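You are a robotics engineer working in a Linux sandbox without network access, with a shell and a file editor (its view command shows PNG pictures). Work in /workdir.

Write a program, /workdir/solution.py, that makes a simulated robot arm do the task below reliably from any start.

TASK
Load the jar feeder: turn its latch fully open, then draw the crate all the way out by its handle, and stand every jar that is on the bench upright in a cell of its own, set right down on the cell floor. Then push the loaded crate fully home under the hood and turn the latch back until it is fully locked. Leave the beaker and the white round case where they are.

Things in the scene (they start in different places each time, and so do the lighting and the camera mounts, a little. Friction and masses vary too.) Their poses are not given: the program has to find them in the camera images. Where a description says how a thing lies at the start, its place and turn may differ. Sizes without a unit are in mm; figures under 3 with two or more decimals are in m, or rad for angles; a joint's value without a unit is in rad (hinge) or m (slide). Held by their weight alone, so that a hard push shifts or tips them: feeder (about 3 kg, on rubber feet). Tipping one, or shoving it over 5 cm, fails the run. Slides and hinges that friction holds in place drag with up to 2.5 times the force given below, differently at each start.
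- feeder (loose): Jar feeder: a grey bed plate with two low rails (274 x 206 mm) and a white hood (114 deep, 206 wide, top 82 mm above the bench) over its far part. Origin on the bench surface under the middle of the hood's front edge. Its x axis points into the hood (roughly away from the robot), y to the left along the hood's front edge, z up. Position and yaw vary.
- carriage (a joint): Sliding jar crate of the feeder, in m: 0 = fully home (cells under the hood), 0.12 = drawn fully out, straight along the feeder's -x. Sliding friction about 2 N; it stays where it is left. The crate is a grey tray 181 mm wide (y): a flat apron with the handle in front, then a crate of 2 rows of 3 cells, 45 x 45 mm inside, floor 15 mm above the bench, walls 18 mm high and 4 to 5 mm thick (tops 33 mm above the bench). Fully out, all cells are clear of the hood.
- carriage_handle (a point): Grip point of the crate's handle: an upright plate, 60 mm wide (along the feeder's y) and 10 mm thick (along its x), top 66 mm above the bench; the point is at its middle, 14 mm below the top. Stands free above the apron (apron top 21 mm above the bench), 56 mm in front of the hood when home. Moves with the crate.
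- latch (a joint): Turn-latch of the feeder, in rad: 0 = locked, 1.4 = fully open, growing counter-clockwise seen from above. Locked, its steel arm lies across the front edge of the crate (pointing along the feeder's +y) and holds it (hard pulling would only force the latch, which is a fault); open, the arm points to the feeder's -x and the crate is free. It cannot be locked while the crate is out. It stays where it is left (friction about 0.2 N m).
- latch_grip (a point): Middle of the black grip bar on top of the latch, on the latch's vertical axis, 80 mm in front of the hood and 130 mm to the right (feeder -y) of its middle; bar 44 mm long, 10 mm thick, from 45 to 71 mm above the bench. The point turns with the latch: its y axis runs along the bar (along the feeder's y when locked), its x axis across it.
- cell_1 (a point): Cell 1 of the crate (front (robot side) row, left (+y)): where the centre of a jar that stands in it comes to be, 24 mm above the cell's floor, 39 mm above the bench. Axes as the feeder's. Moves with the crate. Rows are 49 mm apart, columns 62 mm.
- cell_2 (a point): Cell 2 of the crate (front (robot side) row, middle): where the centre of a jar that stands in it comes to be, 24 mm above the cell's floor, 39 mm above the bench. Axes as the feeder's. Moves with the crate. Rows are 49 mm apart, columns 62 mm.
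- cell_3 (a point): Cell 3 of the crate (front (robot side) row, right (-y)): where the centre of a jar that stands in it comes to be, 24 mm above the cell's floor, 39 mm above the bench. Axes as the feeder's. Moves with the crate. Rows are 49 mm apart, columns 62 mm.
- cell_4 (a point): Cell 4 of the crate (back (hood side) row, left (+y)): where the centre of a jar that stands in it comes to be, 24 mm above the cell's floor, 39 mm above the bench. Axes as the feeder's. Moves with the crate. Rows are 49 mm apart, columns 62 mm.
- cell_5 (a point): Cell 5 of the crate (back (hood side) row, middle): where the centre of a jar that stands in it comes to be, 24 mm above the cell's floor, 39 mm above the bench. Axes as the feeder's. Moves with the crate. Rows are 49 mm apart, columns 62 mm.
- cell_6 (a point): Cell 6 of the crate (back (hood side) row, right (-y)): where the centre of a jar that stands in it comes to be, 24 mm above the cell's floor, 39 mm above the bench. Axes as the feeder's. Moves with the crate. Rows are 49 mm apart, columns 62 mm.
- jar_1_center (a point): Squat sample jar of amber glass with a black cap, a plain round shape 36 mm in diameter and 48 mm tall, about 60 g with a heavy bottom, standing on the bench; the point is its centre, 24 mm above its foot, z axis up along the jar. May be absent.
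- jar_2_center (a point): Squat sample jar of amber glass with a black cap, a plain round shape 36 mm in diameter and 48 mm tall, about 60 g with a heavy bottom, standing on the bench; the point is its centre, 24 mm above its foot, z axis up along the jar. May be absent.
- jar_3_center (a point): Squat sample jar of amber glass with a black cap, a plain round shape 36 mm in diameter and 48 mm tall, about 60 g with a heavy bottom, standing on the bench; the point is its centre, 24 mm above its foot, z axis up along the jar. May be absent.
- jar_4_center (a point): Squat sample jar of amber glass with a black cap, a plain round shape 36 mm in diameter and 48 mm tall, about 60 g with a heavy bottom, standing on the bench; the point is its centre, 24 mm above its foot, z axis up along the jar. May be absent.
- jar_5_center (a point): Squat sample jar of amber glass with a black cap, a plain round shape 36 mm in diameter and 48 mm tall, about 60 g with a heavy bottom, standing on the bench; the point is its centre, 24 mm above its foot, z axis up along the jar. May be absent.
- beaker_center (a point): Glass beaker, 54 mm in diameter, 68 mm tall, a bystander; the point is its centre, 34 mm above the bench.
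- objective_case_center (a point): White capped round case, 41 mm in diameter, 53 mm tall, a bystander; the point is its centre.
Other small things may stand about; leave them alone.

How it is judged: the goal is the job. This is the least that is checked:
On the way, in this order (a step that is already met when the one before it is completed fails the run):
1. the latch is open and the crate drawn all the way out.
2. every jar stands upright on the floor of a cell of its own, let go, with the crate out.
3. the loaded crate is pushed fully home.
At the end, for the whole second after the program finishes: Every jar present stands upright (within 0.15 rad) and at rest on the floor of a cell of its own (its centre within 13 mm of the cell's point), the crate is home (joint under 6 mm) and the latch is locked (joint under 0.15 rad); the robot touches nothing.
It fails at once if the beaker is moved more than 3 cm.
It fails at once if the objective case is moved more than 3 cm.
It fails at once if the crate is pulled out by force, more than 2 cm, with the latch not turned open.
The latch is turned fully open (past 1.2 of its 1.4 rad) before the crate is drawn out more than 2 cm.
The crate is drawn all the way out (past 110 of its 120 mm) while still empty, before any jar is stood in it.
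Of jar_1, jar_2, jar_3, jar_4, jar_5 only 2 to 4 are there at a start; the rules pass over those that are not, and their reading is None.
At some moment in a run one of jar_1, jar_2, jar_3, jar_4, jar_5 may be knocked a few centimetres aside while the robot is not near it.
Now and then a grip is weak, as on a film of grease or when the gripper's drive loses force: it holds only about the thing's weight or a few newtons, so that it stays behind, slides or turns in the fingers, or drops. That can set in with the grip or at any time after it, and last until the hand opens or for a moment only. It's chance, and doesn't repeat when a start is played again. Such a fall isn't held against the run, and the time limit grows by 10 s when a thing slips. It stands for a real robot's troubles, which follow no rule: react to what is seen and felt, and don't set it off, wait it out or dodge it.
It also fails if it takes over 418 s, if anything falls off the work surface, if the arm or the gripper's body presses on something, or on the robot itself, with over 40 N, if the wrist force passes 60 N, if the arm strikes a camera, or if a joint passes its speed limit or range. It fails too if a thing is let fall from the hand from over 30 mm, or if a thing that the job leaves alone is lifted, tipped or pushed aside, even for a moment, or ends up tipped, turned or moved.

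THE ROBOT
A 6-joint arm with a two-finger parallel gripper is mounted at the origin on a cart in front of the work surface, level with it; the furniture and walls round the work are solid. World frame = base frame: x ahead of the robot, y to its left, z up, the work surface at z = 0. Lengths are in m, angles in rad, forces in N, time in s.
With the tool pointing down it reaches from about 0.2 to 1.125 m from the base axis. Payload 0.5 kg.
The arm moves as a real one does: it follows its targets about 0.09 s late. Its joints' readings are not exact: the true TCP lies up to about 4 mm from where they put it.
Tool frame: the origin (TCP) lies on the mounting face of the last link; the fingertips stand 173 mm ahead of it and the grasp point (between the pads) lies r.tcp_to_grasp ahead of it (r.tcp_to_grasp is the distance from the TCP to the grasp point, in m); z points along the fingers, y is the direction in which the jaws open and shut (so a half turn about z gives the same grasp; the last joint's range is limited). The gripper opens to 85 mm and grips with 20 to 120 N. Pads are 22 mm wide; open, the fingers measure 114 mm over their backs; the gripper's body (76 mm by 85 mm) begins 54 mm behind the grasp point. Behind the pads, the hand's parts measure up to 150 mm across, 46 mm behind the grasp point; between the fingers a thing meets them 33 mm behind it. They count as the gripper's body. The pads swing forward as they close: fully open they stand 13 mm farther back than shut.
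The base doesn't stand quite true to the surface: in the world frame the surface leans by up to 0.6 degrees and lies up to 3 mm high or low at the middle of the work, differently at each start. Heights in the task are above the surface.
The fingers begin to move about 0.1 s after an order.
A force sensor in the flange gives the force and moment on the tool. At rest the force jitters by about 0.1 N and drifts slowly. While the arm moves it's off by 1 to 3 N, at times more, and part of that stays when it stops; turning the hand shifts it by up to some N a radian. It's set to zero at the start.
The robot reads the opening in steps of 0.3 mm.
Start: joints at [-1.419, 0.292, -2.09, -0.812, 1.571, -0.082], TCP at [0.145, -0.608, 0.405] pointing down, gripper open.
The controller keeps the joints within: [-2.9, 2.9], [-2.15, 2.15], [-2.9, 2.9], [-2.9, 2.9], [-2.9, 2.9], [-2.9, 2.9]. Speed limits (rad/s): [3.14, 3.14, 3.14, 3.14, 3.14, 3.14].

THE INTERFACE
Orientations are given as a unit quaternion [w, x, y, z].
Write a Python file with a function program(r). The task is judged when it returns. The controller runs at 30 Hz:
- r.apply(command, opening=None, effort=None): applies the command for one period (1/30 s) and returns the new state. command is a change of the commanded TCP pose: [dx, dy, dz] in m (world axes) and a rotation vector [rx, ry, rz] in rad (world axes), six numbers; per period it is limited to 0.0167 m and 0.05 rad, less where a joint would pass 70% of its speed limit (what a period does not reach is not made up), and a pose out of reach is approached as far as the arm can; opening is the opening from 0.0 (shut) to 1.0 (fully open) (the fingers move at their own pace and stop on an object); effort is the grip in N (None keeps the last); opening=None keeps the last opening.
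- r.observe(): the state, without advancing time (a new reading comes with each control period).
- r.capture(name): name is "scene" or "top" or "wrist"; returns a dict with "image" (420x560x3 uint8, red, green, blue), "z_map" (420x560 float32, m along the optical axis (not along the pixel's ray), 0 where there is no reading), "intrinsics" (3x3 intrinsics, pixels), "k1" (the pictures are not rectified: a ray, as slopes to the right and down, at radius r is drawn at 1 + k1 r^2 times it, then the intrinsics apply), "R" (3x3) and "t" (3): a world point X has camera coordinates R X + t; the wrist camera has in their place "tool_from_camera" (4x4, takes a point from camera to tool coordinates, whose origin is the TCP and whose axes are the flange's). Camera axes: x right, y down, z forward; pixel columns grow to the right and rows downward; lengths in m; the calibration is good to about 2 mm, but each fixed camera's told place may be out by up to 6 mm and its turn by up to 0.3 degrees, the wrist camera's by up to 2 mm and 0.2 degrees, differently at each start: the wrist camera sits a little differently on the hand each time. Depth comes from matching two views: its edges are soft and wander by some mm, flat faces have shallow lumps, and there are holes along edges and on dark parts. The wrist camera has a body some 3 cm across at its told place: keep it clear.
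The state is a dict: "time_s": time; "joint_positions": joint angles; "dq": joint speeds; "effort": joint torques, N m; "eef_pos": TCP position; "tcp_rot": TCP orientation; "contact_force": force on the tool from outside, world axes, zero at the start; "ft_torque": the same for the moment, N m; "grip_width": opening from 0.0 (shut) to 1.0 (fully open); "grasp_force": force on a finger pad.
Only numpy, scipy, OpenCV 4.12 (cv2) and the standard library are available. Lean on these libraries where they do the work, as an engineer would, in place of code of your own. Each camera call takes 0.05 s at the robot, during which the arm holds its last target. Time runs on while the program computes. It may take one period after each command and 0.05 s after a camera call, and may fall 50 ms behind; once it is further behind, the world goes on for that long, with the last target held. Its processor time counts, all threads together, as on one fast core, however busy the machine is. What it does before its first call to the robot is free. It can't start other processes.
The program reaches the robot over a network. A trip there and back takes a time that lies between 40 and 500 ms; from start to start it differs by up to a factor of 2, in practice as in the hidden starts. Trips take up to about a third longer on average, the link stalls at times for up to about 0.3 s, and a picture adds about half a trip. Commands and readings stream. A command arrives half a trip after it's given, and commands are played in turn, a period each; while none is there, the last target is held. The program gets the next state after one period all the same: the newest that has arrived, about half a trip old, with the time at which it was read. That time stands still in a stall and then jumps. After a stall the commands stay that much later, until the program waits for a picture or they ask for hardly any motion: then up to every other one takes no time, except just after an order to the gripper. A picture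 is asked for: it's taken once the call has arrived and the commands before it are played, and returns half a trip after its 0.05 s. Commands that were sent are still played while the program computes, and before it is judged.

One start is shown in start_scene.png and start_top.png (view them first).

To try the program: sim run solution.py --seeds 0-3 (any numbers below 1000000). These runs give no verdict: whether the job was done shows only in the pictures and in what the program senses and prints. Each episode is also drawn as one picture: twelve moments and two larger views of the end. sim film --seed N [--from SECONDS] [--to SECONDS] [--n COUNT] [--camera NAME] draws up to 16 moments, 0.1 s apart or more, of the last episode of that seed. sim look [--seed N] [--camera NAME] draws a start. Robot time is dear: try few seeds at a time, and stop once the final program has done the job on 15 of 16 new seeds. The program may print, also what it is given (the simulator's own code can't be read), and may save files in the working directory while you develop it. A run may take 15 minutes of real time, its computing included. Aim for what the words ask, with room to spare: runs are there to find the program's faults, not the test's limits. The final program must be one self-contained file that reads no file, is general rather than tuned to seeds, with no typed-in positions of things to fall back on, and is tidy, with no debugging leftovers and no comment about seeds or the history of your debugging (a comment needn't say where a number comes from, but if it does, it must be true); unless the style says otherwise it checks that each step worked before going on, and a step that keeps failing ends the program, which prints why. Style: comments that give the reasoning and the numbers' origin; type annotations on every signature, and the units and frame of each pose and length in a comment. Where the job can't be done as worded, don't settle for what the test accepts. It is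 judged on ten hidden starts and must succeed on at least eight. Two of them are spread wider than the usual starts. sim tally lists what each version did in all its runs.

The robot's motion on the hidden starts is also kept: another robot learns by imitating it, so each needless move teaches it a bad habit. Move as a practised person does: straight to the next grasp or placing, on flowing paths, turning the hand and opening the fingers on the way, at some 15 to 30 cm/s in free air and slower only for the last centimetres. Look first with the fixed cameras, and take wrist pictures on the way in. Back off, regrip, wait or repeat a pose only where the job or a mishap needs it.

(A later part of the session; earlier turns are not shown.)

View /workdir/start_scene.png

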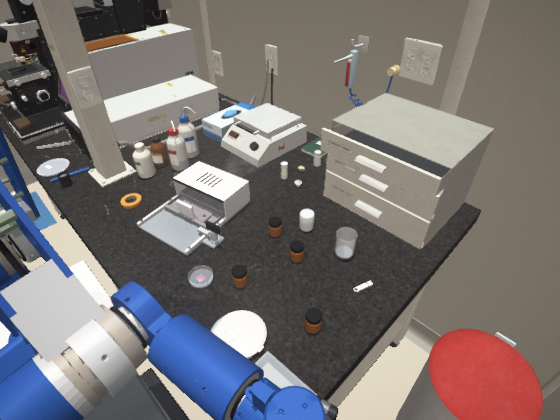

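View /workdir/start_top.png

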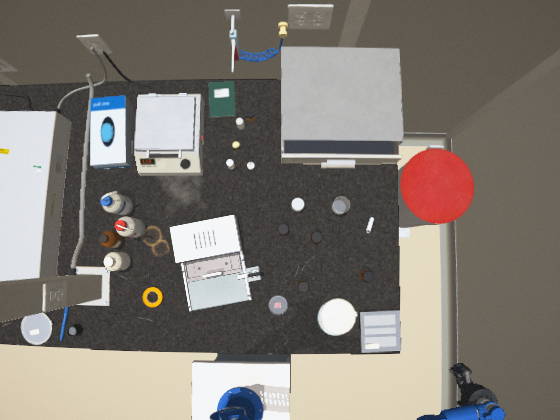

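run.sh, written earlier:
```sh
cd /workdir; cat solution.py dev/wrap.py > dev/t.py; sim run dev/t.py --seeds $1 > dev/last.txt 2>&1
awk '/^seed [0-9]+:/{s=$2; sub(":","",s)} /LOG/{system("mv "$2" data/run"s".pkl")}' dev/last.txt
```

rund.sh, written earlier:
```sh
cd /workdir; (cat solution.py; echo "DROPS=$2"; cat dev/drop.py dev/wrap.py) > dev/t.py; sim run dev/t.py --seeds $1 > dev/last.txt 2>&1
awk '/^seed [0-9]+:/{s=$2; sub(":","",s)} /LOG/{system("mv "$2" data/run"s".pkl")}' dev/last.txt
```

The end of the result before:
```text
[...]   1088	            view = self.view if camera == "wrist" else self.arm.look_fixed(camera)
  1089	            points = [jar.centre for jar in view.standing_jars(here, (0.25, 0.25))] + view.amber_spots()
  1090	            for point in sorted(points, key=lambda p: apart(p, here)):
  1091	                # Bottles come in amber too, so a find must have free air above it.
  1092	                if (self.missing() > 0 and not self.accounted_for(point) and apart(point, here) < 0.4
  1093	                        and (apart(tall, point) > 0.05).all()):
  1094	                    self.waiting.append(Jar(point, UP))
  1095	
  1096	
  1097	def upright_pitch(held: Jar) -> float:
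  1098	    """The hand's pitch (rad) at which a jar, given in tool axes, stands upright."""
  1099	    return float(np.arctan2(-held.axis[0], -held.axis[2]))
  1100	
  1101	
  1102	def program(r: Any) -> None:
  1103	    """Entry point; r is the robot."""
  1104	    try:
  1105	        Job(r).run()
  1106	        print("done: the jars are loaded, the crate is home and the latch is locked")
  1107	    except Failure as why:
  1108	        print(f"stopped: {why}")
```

```bash
cd /workdir && sed -n 266,325p solution.py; echo ......; sed -n 812,875p solution.py; cat dev/ed.py dev/run.sh dev/rund.sh
```

```text
        # The cameras set their own exposure, so dark means dark among the things that low.
        shades = self.brightness[::5, ::5]
        points = self.points[::5, ::5][low & (shades < 1.5 * np.percentile(shades[low], 25) + 20)].astype(float)
        design = np.c_[points[:, :2], np.ones(len(points))]
        plane = np.array([0, 0, np.median(points[:, 2])])
        for band in (3.0, 1.5, 1.0, 0.7):
            near = np.abs(design @ plane - points[:, 2]) < band * self.noise
            plane = np.linalg.lstsq(design[near], points[near, 2], rcond=None)[0]
        return plane

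    def bench(self, where: Array) -> Array:
        """World z (m) of the bench under world points."""
        return where[..., :2] @ self.plane[:2] + self.plane[2]

    def overhead(self, picture: Array, frame: Array, half: Sequence[float], level: float,
                 beyond: float = 0.0) -> Array:
        """`picture` redrawn on a level grid round a flat pose (half extents and height in m).

        What lies outside the picture gets the value `beyond`."""
        xy = np.dstack(grid(half, self.step)) @ spin(frame[2]).T + frame[:2]
        # 2 mm under the level: a face's edge is seen where its side has sunk about that far.
        seen = (np.dstack([xy, self.bench(xy) + level - 0.002]) - self.origin) @ self.rotation
        slope = seen[..., :2] / seen[..., 2:]
        slope *= 1 + self.shot["k1"] * (slope[..., :1] ** 2 + slope[..., 1:] ** 2)
        lens = self.shot["intrinsics"]
        return cv2.remap(picture, np.float32(slope * np.diag(lens)[:2] + lens[:2, 2]), None,
                         cv2.INTER_LINEAR, borderValue=beyond)

    def evidence(self, level: float) -> Array:
        """Per pixel, +1 if its ray ends at this height (m), -1 if lower, 0 if hidden or unread."""
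        over = self.height - level
        return np.where(over < 2 * self.noise, np.clip(3 * (over / self.sag + 1), -1, 1), 0)

    def template(self, part: Part) -> Array:
        """The evidence a part should give within 6 mm of its outline, +1 inside and -1 outside."""
        distance = part.outside(*grid(np.add(part.half, 0.006), self.step))
        return np.float32(np.clip(-distance / 0.0015, -1, 1) * (np.abs(distance) < 0.006))

    def match(self, part: Part, guess: Array, reach: float, turns: Sequence[float] = (0.0,)) -> Array:
        """Flat pose of a part within `reach` (m) of a flat pose, turned within `turns` (rad)."""
        evidence, template = self.evidence(part.level), self.template(part)
        half = (np.array(template.shape) // 2) * self.step + reach
        scores, poses = [], []
        for turn in turns:
            frame = compose(guess, 0, 0, turn)
            score = cv2.matchTemplate(self.overhead(evidence, frame, half, part.level), template,
                                      cv2.TM_CCORR)
            i, j = np.unravel_index(score.argmax(), score.shape)
            shift = np.array([peak(score[:, j], i), peak(score[i], j)]) - np.array(score.shape) // 2
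            scores.append(score[i, j])
            poses.append(compose(frame, *(shift * self.step)))
        best = peak(scores, int(np.argmax(scores)))
        pose = np.array([np.interp(best, range(len(poses)), c) for c in np.transpose(poses)])
        seen = self.overhead(evidence, pose, half - reach, part.level)
        for side in (template > 0.9, template < -0.9):  # both face and surround must agree
            votes = (seen * template)[side]
            if votes.mean() < 0.08 or votes.sum() < 0.3 * np.abs(votes).sum():
                raise Failure(f"the {part.name} is not where it should be")
        return pose

......
            x, y, yaw = self.cell(number)
            pose = np.array([x, y, CELL_FLOOR + JAR_LENGTH / 2, yaw, 0.0])
            beside = sum(abs(n - number) == 1 and CELLS[n][0] == CELLS[number][0] for n in self.filled)
            fallen = any(apart(jar.centre, pose) < 0.07 for jar in self.waiting)
            return fallen, hand_room(pose, nearby) < 0.008, beside

        nearby = self.clutter[(apart(self.clutter, self.crate()) < 0.2) & (self.clutter[:, 2] > HOOD.level)]
        corners = [n for n in (4, 1, 6, 3) if n not in self.filled]
        to_come = max(1, self.jar_count - len(self.filled))
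        return min(corners[-to_come:] + [n for n in (6, 3, 4, 1, 5, 2) if n not in self.filled], key=drawbacks)

    def crate_is_loaded(self) -> bool:
        """Look from over the handle whether every jar is in, with nothing standing proud."""
        self.hover_handle(0.02, 0.02)  # towards the cells, so that the hand hides none of them
        self.sight_crate()
        view = self.view
        proud = view.points[view.smooth() & ~view.hand & (view.height > CELL_FLOOR + JAR_LENGTH + 0.005)]
        in_crate = np.abs(local(self.crate(), proud)) < WALLS.half
        return len(self.filled) >= self.jar_count and in_crate.all(axis=1).sum() < 100

    # ---- The jars ----

    def load(self) -> None:
        """Stand every jar in a cell; ends over the handle."""
        for _ in range(self.jar_count + 4 * TRIES):
            if self.lost_at is not None:  # first of all, since it may now lie in the way
                lost_at, self.lost_at = self.lost_at, None
                self.fetch(lost_at, self.arm.pose[3])
            elif not self.crate_is_out():
                print("the crate has been shoved in")
                self.hover_handle(0.0, 0.0)
                self.draw_crate()
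            elif self.waiting:
                self.fetch(*self.next_jar())
            elif not self.crate_is_loaded():
                print("not every jar is in its cell")
                self.search()
            elif self.crate_is_out():
                return
        raise Failure("the jars could not all be stood in the crate")

    def next_jar(self) -> tuple[Array, float]:
        """Take a jar off the waiting list: its world centre (m) and the heading (rad) to grasp it.

        The nearest goes first, but one that is hemmed in only when its neighbours are gone."""
        obstacles = self.obstacles()
        plans = [self.plan_grasp(jar, self.feeder[2], obstacles) for jar in self.waiting]
        first = int(np.argmin([apart(pose, self.arm.pose) + (room < 0.006) for pose, room in plans]))
        return self.waiting.pop(first).centre, plans[first][0][3]

    def fetch(self, expected: Array, yaw: float) -> None:
        """Look for a jar near a world point (m) with a heading (rad), and take it to the crate."""
        self.hover(expected, yaw, JAR_GAP, max(HOVER, expected[2] + 0.06))
        if (np.abs(local(self.crate(), expected)) < np.add(WALLS.half, 0.02)).all():
            with suppress(Failure):  # from a grasp's heading the hood may be out of the picture
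                self.sight_crate()  # a jar lost here may have dropped right into a cell
        jar = self.sight_jar(expected) if self.missing() else None
        if jar is None:
            self.search()
        elif not self.take(jar, yaw):
            print("no room for the fingers round a jar")
            self.waiting.append(jar)
            self.make_room(jar)

class Ed:
    def __init__(s): s.s=open('/workdir/solution.py').read()
    def rep(s,a,b,n=1):
        assert s.s.count(a)==n,(a,s.s.count(a)); s.s=s.s.replace(a,b)
    def between(s,a,b,new):
        i=s.s.index(a); j=s.s.index(b,i); s.s=s.s[:i]+new+s.s[j:]
    def save(s): open('/workdir/solution.py','w').write(s.s)
cd /workdir; cat solution.py dev/wrap.py > dev/t.py; sim run dev/t.py --seeds $1 > dev/last.txt 2>&1
awk '/^seed [0-9]+:/{s=$2; sub(":","",s)} /LOG/{system("mv "$2" data/run"s".pkl")}' dev/last.txt
cd /workdir; (cat solution.py; echo "DROPS=$2; FAULTS=\"$3\""; cat dev/drop.py dev/wrap.py) > dev/t.py; sim run dev/t.py --seeds $1 > dev/last.txt 2>&1
awk '/^seed [0-9]+:/{s=$2; sub(":","",s)} /LOG/{system("mv "$2" data/run"s".pkl")}' dev/last.txt
```

```bash
cd /workdir && cp solution.py dev/pre_tidy.py && python3 - <<'EOF'
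import sys; sys.path.insert(0,'dev')
from ed import Ed
e=Ed()
e.rep('''        points = self.points[::5, ::5][low & (shades < 1.5 * np.percentile(shades[low], 25) + 20)].astype(float)
''','''        dark = shades < 1.5 * np.percentile(shades[low], 25) + 20
        points = self.points[::5, ::5][low & dark].astype(float)
''')
e.rep('''        glass = cv2.inRange(hsv, (6, 100, 35), (16, 255, 255)) | cv2.inRange(hsv, (6, 140, 200), (32, 255, 255))
''','''        glass = (cv2.inRange(hsv, (6, 100, 35), (16, 255, 255))
                 | cv2.inRange(hsv, (6, 140, 200), (32, 255, 255)))
''')
e.rep('''        return min(corners[-to_come:] + [n for n in (6, 3, 4, 1, 5, 2) if n not in self.filled], key=drawbacks)
''','''        spare = [n for n in (6, 3, 4, 1, 5, 2) if n not in self.filled]
        return min(corners[-to_come:] + spare, key=drawbacks)
''')
e.rep('''        grasp, room = self.plan_grasp(jar, yaw, np.r_[self.obstacles(), self.view.obstacles(self.view.smooth())])
''','''        in_sight = self.view.obstacles(self.view.smooth())
        grasp, room = self.plan_grasp(jar, yaw, np.r_[self.obstacles(), in_sight])
''')
e.rep('''            return roomiest([(np.r_[jar.centre, heading, pitch], 0.002 * abs(heading - yaw) + 0.025 * abs(pitch))
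''','''            return roomiest([(np.r_[jar.centre, heading, pitch],
                              0.002 * abs(heading - yaw) + 0.025 * abs(pitch))
''')
e.rep('''                pose = backed_off(np.r_[jar.centre + raised * jar.axis, heading, pitch], -0.007 * np.sin(askew))
''','''                pose = backed_off(np.r_[jar.centre + raised * jar.axis, heading, pitch],
                                  -0.007 * np.sin(askew))
''')
e.rep('''                options.append((pose, 0.006 * regrasps + 0.001 * (abs(heading - yaw) + askew) + 0.3 * raised))
''','''                cost = 0.006 * regrasps + 0.001 * (abs(heading - yaw) + askew) + 0.3 * raised
                options.append((pose, cost))
''')
e.rep('''                    to_world = hand_rotation(goal)
                    self.waiting.append(Jar(goal[:3] + to_world.apply(held.centre), to_world.apply(held.axis)))
''','''                    offset, axis = hand_rotation(goal).apply([held.centre, held.axis])
                    self.waiting.append(Jar(goal[:3] + offset, axis))
''')
e.rep("np.abs(local(self.feeder, points) - [0.0, 0.0])","np.abs(local(self.feeder, points))")
e.rep('''        if len(points) < 50:
            raise Failure("the thing in the hand is not to be seen")
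        jar, cost = fit_jar(held, thin(points, 400))
        return jar
''','''        return fit_jar(held, thin(points, 400))[0] if len(points) >= 50 else None
''')
e.rep('''    def sight_held(self, held: Jar) -> Jar:
        """Where the jar sits in the hand now (tool axes, from the fingertips), given where it sat."""
''','''    def sight_held(self, held: Jar) -> Jar | None:
        """Where the jar sits in the hand now (tool axes, m from the fingertips), given where it sat."""
''')
e.rep('''            held = self.sight_held(held)
''','''            seen = self.sight_held(held)
            if seen is None:  # it has only just gone, and the fingers are still closing
                self.lost_at = np.r_[arm.pose[:2], 0.0]
                break
            held = seen
''')
e.rep('''    def wait(self, seconds: float, until: Callable[[], bool] = lambda: False) -> bool:
        """Keep still for some time, or until a condition holds; says whether it does."""
        for _ in range(round(seconds / PERIOD)):
            if until():
                return True
            self.step(self.pose)
        return until()
''','''    def wait(self, seconds: float, until: Callable[[], bool] = lambda: False) -> None:
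        """Keep still for some time, or until a condition holds."""
        for _ in range(round(seconds / PERIOD)):
            if until():
                return
            self.step(self.pose)
''')
e.rep("_rays: dict[bytes, Array] = {}\n","_rays: dict[bytes, Array] = {}  # per camera, each pixel's ray at unit depth; worked out once\n")
e.rep("        self.looks = 0\n","        self.looks = 0  # wrist pictures taken so far\n")
e.rep("if self.missing() else None","if self.missing() > 0 else None")
e.rep('''        # In trials jars scored over 1.9 of 2 from above, and other dark things as tall under 1.5.
''','''        # A disc of a cap's size with lower ground all round scores nearly 2; narrower or wider
        # things score less, and those of another height or a white top are weeded out below.
''')
e.rep('''    # Boxes round the hand as described: offset from the box's middle in tool x and y, its half
    # sizes, and how far behind the fingertips it begins and ends (m).
''','''    # Boxes round the hand: offset from the box's middle in tool x and y, its half sizes, and how
    # far behind the fingertips it begins and ends (m). Links and wrist are estimates.
''')
e.rep('''        # World box (m): the part of the bench that lies in front of the cart, within easy reach.
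''','''        # The box searched (world, m) starts at the arm's inner limit and spans the bench ahead.
''')
e.rep('''    def deliver(self, held: Jar) -> None:''','''    def deliver(self, held: Jar) -> None:''')
e.save()
EOF
python3 -m py_compile solution.py; awk 'length>110{print NR": "length}' solution.py; python3 -m pyflakes solution.py 2>&1 | head; grep -n "\.wait(" solution.py
bash dev/rund.sh 4 "[.1]" ""; cat dev/last.txt
```

```text
539:        self.wait(1.5, at_rest)
544:        self.wait(1.5, lambda: self.gap() < width + 0.002)
545:        self.wait(0.13, lambda: self.state["grasp_force"] > grip / 2)  # or they close on past it
555:        self.wait(0.17)
564:        self.wait(0.1)  # the arm follows 0.09 s late
seed 4: ran (58.06 s, 0.33 s of it while the program computed)
  peaks (forces smoothed over 0.04 s; joint_speed as a share of its limit): {'wrist_N': 19.39, 'joint_speed': 0.47}
  printed:
    3 jars to load
      INJECT drop at [0.518 0.032 0.125 0.193 0.   ]
    a jar slipped from the fingers
    a jar slipped from the fingers
    done: the jars are loaded, the crate is home and the latch is locked
    LOG data/r_102145.pkl
seed 4 drawn, picture: /workdir/pics/film_37_4.png
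1 run
```

View /workdir/pics/film_37_4.png

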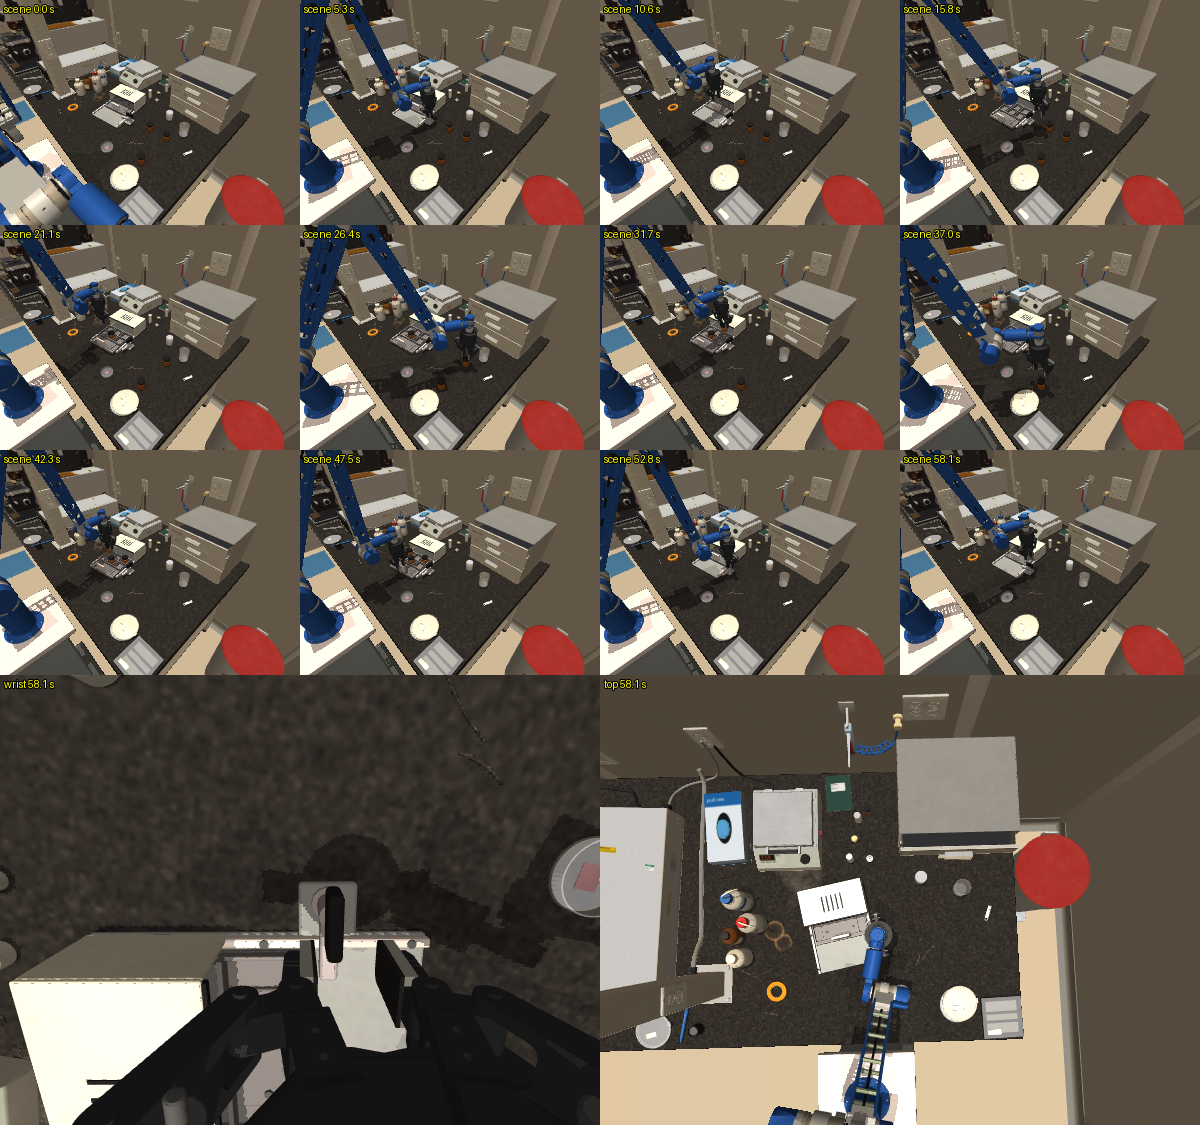

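```bash
cd /workdir && cat dev/tr.py; python3 dev/tr.py data/run4.pkl 14 44 10
```

```text
import sys,pickle,numpy as np
from scipy.spatial.transform import Rotation as Ro
d=pickle.load(open(sys.argv[1],'rb')); a,b,k=float(sys.argv[2]),float(sys.argv[3]),int(sys.argv[4]); p0=d['log'][0][0]['eef_pos']
np.set_printoptions(suppress=True,linewidth=200)
for s,c,op in d['log'][::k]:
    if a<=s['time_s']<=b: print('%.2f'%s['time_s'],(s['eef_pos']*1e3-[0,0,173]).round(1),((s['eef_pos']-p0-c[:3])*1e3).round(1),'yaw %.3f'%Ro.from_quat(s['tcp_rot'],scalar_first=True).as_euler('ZYX')[0],'F',s['contact_force'].round(1),'Mz %.2f'%s['ft_torque'][2],'w %.1f/%.0f g %.1f'%(s['grip_width']*85,op*85,s['grasp_force']))
14.22 [416.3  45.5  47.4] [ -1.1   0.6 -31.3] yaw -1.376 F [ 0.4  0.5 -0.8] Mz -0.01 w 30.1/30 g 0.0
14.54 [414.5  43.8  83. ] [-21.6  24.7 -27.3] yaw -1.368 F [-0.8  0.1  0.4] Mz -0.01 w 30.1/48 g 0.0
14.86 [435.   16.  110.4] [-41.3  52.3  -0.8] yaw -1.164 F [ 0.6 -0.3 -1.2] Mz -0.01 w 47.7/48 g 0.0
15.22 [478.2 -43.5 115.4] [-38.9  48.9   4.2] yaw -0.749 F [ 1.3 -0.6 -0.7] Mz 0.00 w 47.9/48 g 0.0
15.54 [516.9 -96.2 115.8] [-40.9  52.1   4.7] yaw -0.384 F [ 1.7 -1.8 -0.1] Mz 0.01 w 47.9/48 g 0.0
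15.88 [ 556.5 -150.4  116. ] [-23.4  28.3   4.9] yaw -0.001 F [ 3.7 -1.9  0.7] Mz 0.02 w 47.9/48 g 0.0
16.52 [ 579.6 -179.5  113.1] [-0.8  0.1  2.8] yaw 0.193 F [ 3.3 -0.5  0.3] Mz 0.03 w 47.9/48 g 0.0
16.90 [ 580.8 -180.2  108.4] [ 0.1  2.5 37.9] yaw 0.194 F [ 3.3 -0.4  1.5] Mz 0.03 w 47.9/48 g 0.0
17.22 [ 583.8 -184.3   65. ] [ 3.2 -1.6 37.1] yaw 0.193 F [ 3.9 -0.7  1.3] Mz 0.04 w 47.9/48 g 0.0
17.54 [ 582.1 -183.7   27.4] [ 1.4 -0.9  3.3] yaw 0.193 F [ 3.4 -0.1  0.2] Mz 0.03 w 47.9/0 g 0.0
17.86 [ 581.  -183.2   25.5] [ 0.4 -0.5  1.4] yaw 0.193 F [ 3.8 -0.6  0.5] Mz 0.03 w 38.5/0 g 0.0
18.22 [ 581.1 -183.2   25.6] [ 0.4 -0.5 -8.2] yaw 0.193 F [ 4.3 -0.8  1.2] Mz 0.04 w 35.1/0 g 22.0
18.56 [ 579.8 -182.7   31. ] [ -0.8  -0.2 -54.2] yaw 0.193 F [ 2.4 -0.4 -1.6] Mz 0.04 w 35.1/0 g 21.9
18.90 [ 577.1 -181.6   85.4] [  6.  -32.  -36.3] yaw 0.193 F [ 2.8 -1.7 -0.3] Mz 0.03 w 35.1/0 g 21.9
19.23 [ 569.6 -147.5  123.3] [ 23.1 -83.4   0. ] yaw 0.188 F [ 3.1 -0.7  0.3] Mz 0.03 w 35.1/0 g 21.9
19.57 [544.5 -59.7 123.4] [ 23.4 -83.5   0.2] yaw 0.191 F [ 2.9 -1.4 -0.8] Mz 0.04 w 35.1/0 g 21.9
19.90 [519.3  28.2 123.5] [ 21.6 -76.7   4.6] yaw 0.191 F [ 4.7 -1.7 -0.2] Mz 0.03 w 35.7/0 g 6.0
20.22 [497.3 104.  122.5] [  5.4 -20.8  40.8] yaw 0.193 F [5.  0.5 1.2] Mz 0.04 w 23.1/0 g 0.0
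20.57 [491.6 124.1  86.2] [-0.3 -0.7  1.1] yaw 0.193 F [ 4.  -1.1 -0.6] Mz 0.03 w 0.0/0 g 0.0
20.90 [490.8 124.   84.1] [ -5.7  13.3 -25.6] yaw 0.193 F [ 3.3 -0.8 -0.7] Mz 0.03 w 0.0/48 g 0.0
21.19 [494.9 113.5 109.3] [-3.7  8.9 -1.9] yaw 0.197 F [ 3.5  0.2 -0. ] Mz 0.03 w 8.4/48 g 0.0
21.93 [498.6 104.2 112.6] [-3.5 14.5  1.5] yaw 0.193 F [3.3 0.1 0.4] Mz 0.03 w 47.9/48 g 0.0
22.26 [503.3  83.9 113. ] [-17.3  73.3   2.1] yaw 0.196 F [ 4.4  1.5 -0.6] Mz 0.03 w 47.9/48 g 0.0
22.61 [522.4   1.9 116.8] [-19.4  80.7   6.2] yaw 0.195 F [ 5.   0.2 -0.9] Mz 0.03 w 47.9/48 g 0.0
22.93 [542.7 -85.5 117. ] [-20.1  82.7   6.6] yaw 0.194 F [ 3.6 -0.9 -0.6] Mz 0.03 w 47.9/48 g 0.0
23.27 [ 564.2 -177.2  117.1] [-19.1  78.1   7. ] yaw 0.194 F [4.5 0.7 0.3] Mz 0.04 w 47.9/48 g 0.0
23.61 [ 584.  -262.5  117.3] [-7.1 26.5  7.3] yaw 0.194 F [ 2.9 -1.  -0.6] Mz 0.04 w 47.9/48 g 0.0
24.32 [ 590.9 -289.6  111. ] [-0.7 -0.3  4.6] yaw 0.195 F [ 3.4 -0.4  0.7] Mz 0.04 w 47.9/48 g 0.0
24.65 [ 592.3 -290.4  104. ] [-0.9 -0.3 45.2] yaw 0.195 F [3.7 0.4 0.9] Mz 0.05 w 47.9/48 g 0.0
24.99 [ 595.9 -292.5   52.2] [ 2.7 -2.4 25.5] yaw 0.195 F [ 3.7 -1.7  0.5] Mz 0.03 w 47.9/48 g 0.0
25.30 [ 593.7 -291.2   27. ] [ 0.6 -1.1  1.9] yaw 0.195 F [ 3.3 -0.5 -0.2] Mz 0.04 w 47.9/0 g 0.0
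25.65 [ 593.3 -291.    26.5] [ 0.1 -0.9  1.4] yaw 0.195 F [ 3.4 -0.7  2.4] Mz 0.04 w 35.1/0 g 22.2
25.97 [ 593.1 -290.9   26.4] [ -0.1  -0.8 -20.5] yaw 0.195 F [ 4.2 -0.6  0.6] Mz 0.04 w 35.7/0 g 3.7
26.30 [ 592.4 -290.4   40.7] [ -0.6  -2.8 -61.1] yaw 0.195 F [ 3.3 -0.2 -1.5] Mz 0.04 w 35.7/0 g 1.9
26.65 [ 589.8 -287.3   99. ] [ -0.8 -23.3 -22.4] yaw 0.194 F [ 4.  -1.4 -0.7] Mz 0.04 w 0.0/0 g 0.0
26.98 [ 591.4 -264.5  123.8] [ 0.5 16.8  9.6] yaw 0.197 F [ 3.6 -0.6 -0.4] Mz 0.05 w 0.0/48 g 0.0
27.30 [ 590.1 -279.   116.9] [-0.8  9.9  5.9] yaw 0.198 F [3.6 0.  0.1] Mz 0.04 w 13.4/48 g 0.0
27.99 [ 591.  -289.2  112.2] [-0.6 -0.3 19.4] yaw 0.195 F [ 3.2 -0.7  0.1] Mz 0.04 w 47.9/48 g 0.0
28.32 [ 593.2 -290.5   97.5] [ 1.3 -1.6 57.5] yaw 0.195 F [ 3.8 -2.2  1.5] Mz 0.05 w 47.9/48 g 0.0
28.68 [ 593.3 -290.6   43.1] [ 1.4 -1.7 17.2] yaw 0.195 F [ 3.7 -1.5  0.5] Mz 0.04 w 47.9/48 g 0.0
29.02 [ 592.  -289.9   27.3] [ 0.1 -1.   1.5] yaw 0.195 F [ 3.8 -0.1  0.3] Mz 0.04 w 47.9/0 g 0.0
29.34 [ 591.9 -289.8   27.4] [ 0.  -0.9  1.3] yaw 0.195 F [ 3.7 -0.5  0.7] Mz 0.04 w 35.1/0 g 22.4
29.68 [ 591.9 -289.8   27.3] [  0.   -0.9 -25.3] yaw 0.194 F [ 3.3 -0.6 -0.3] Mz 0.03 w 35.7/0 g 3.5
29.99 [ 590.7 -289.1   49.7] [ -0.8  -4.5 -57.2] yaw 0.194 F [ 4.1 -1.8 -0.6] Mz 0.05 w 34.8/0 g 25.6
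30.34 [ 588.4 -283.3  107.4] [  2.9 -62.8 -16.7] yaw 0.191 F [ 2.8  0.  -1.8] Mz 0.03 w 34.8/0 g 25.7
30.68 [ 585.3 -215.1  125.3] [  8.3 -85.6   1.1] yaw 0.193 F [ 3.4 -0.8 -0.2] Mz 0.03 w 34.8/0 g 25.7
31.02 [ 576.6 -121.1  125. ] [  8.1 -82.2   1.2] yaw 0.195 F [ 2.9 -0.8 -1.8] Mz 0.04 w 34.8/0 g 25.7
31.33 [568.5 -35.5 124.6] [  4.6 -46.   26. ] yaw 0.195 F [ 3.9 -1.1  0.9] Mz 0.04 w 34.8/0 g 25.7
31.67 [563.8  11.1 103.3] [ 0.1 -0.6 29.9] yaw 0.197 F [2.6 1.1 0.4] Mz 0.04 w 34.8/0 g 25.7
32.34 [563.9  12.   74.7] [0.1 0.4 2.5] yaw 0.196 F [ 3.4 -0.4 -0.6] Mz 0.02 w 34.8/0 g 25.7
32.68 [564.2  12.   71.9] [ 0.1  0.7 11.7] yaw 0.196 F [ 3.8 -0.7 -0.4] Mz 0.03 w 34.8/0 g 25.7
33.01 [564.1  11.8  59.2] [-0.1  0.5 11.8] yaw 0.195 F [ 3.5 -1.  -0.7] Mz 0.04 w 34.8/0 g 25.7
33.35 [564.2  10.8  47.6] [ 0.1 -0.4  5.3] yaw 0.194 F [ 4.2 -0.5 -0. ] Mz 0.04 w 34.8/0 g 25.7
33.67 [564.3  10.8  44.3] [ 0.2 -0.5  1.5] yaw 0.193 F [ 2.3 -0.5  6.4] Mz 0.05 w 34.8/48 g 26.4
33.84 [564.3  10.8  44.3] [ 0.2 -0.5 -0. ] yaw 0.194 F [ 2.4 -0.5  6.4] Mz 0.05 w 34.8/48 g 26.4
34.34 [564.2  10.8  44. ] [  0.3  -0.  -35.7] yaw 0.193 F [ 3.8 -0.5  0.1] Mz 0.04 w 47.9/48 g 0.0
34.68 [563.   10.9  57.1] [ 17.7  37.6 -53.5] yaw 0.193 F [ 4.3 -0.4 -0.8] Mz 0.04 w 47.9/48 g 0.0
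35.02 [557.   -3.5 104.6] [ 51.8 104.   -6.7] yaw 0.195 F [4.3 0.2 1.1] Mz 0.03 w 47.9/48 g 0.0
35.30 [527.5 -64.2 111.5] [ 62.9 125.2   0.3] yaw 0.194 F [ 4.  -0.7 -1.1] Mz 0.04 w 47.9/48 g 0.0
35.68 [ 480.6 -158.8  111.3] [ 55.6 110.3   0. ] yaw 0.193 F [ 5.6  0.8 -0.8] Mz 0.04 w 47.9/48 g 0.0
35.99 [ 442.8 -234.4  111.3] [33.  65.4  0.1] yaw 0.193 F [ 3.9 -2.1  0.4] Mz 0.03 w 47.9/48 g 0.0
36.77 [ 409.3 -300.2  113.6] [-0.5 -0.3  6. ] yaw 0.193 F [ 3.9 -0.5 -0.2] Mz 0.03 w 47.9/48 g 0.0
37.12 [ 410.5 -301.2  107. ] [-0.3 -1.3 46.8] yaw 0.193 F [ 3.5 -1.2 -0.1] Mz 0.03 w 47.9/48 g 0.0
37.27 [ 412.5 -303.1   91.5] [ 1.8 -3.2 63.1] yaw 0.193 F [ 2.4 -0.2  0.9] Mz 0.03 w 47.9/48 g 0.0
37.78 [ 411.  -301.7   36.3] [ 0.3 -1.8  9.5] yaw 0.193 F [ 3.9 -0.6  0.4] Mz 0.03 w 47.9/0 g 0.0
38.08 [ 410.3 -301.1   27.8] [-0.4 -1.2  1.1] yaw 0.192 F [ 3.8 -0.7  0.5] Mz 0.03 w 47.9/0 g 0.0
38.46 [ 410.9 -300.4   28. ] [ 0.1 -0.5 -3.2] yaw 0.194 F [ 3.7 -1.   1.2] Mz 0.04 w 35.1/0 g 22.3
38.76 [ 410.9 -300.4   28. ] [  0.2  -0.4 -47.4] yaw 0.194 F [ 3.5 -1.4  1.6] Mz 0.04 w 35.1/0 g 22.3
39.12 [ 409.4 -299.    56.7] [ -7.2 -19.2 -62.9] yaw 0.194 F [ 3.7 -0.6 -1.4] Mz 0.05 w 35.1/0 g 22.1
39.46 [ 410.7 -289.5  109.5] [-30.2 -91.1 -14.5] yaw 0.192 F [ 2.3 -1.6 -1.5] Mz 0.04 w 35.1/0 g 22.1
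39.76 [ 432.  -230.9  124.1] [ -35.1 -120.8    0.1] yaw 0.192 F [ 2.9  0.8 -1.5] Mz 0.03 w 35.1/0 g 22.1
40.08 [ 457.6 -144.4  123.6] [ -35.9 -122.6   -0.5] yaw 0.193 F [ 2.6  0.  -0.9] Mz 0.04 w 35.1/0 g 22.1
40.45 [482.5 -46.4 126.1] [ -37.2 -112.8    2. ] yaw 0.193 F [ 3.1 -0.9 -0.2] Mz 0.04 w 35.1/0 g 22.1
40.79 [509.2  43.5 127.8] [-29.  -85.   20.5] yaw 0.193 F [ 2.5 -1.4 -1.3] Mz 0.04 w 35.1/0 g 22.1
41.12 [532.  119.1 120.2] [ -7.5 -13.6  45.6] yaw 0.195 F [ 2.4  0.7 -1.2] Mz 0.05 w 35.1/0 g 22.1
41.86 [539.8 132.9  74.9] [0.4 0.2 1.9] yaw 0.195 F [ 3.6 -0.8 -0.4] Mz 0.03 w 35.1/0 g 22.1
42.20 [539.6 132.9  73.5] [ 0.1 -0.3 10.6] yaw 0.195 F [ 3.7 -1.3  0.2] Mz 0.04 w 35.1/0 g 22.1
42.52 [539.5 132.9  63.3] [-0.  -0.3 13.3] yaw 0.195 F [ 3.9 -0.1 -0.5] Mz 0.04 w 35.1/0 g 22.1
42.87 [539.5 132.9  50.1] [ 0.  -0.3 10.2] yaw 0.196 F [ 4.8 -0.7 -0.7] Mz 0.04 w 35.1/0 g 22.1
43.19 [539.8 132.9  41.8] [ 0.3 -0.3  2. ] yaw 0.196 F [ 2.5 -0.9  6.1] Mz 0.04 w 35.1/0 g 22.8
43.53 [539.7 132.9  41.9] [ 0.2 -0.3  1.7] yaw 0.196 F [ 2.3 -0.6  5.8] Mz 0.05 w 35.1/48 g 22.8
43.85 [539.6 132.9  41.6] [  0.1  -0.3 -20.8] yaw 0.196 F [ 4.  -0.7 -0.5] Mz 0.04 w 47.9/48 g 0.0
```

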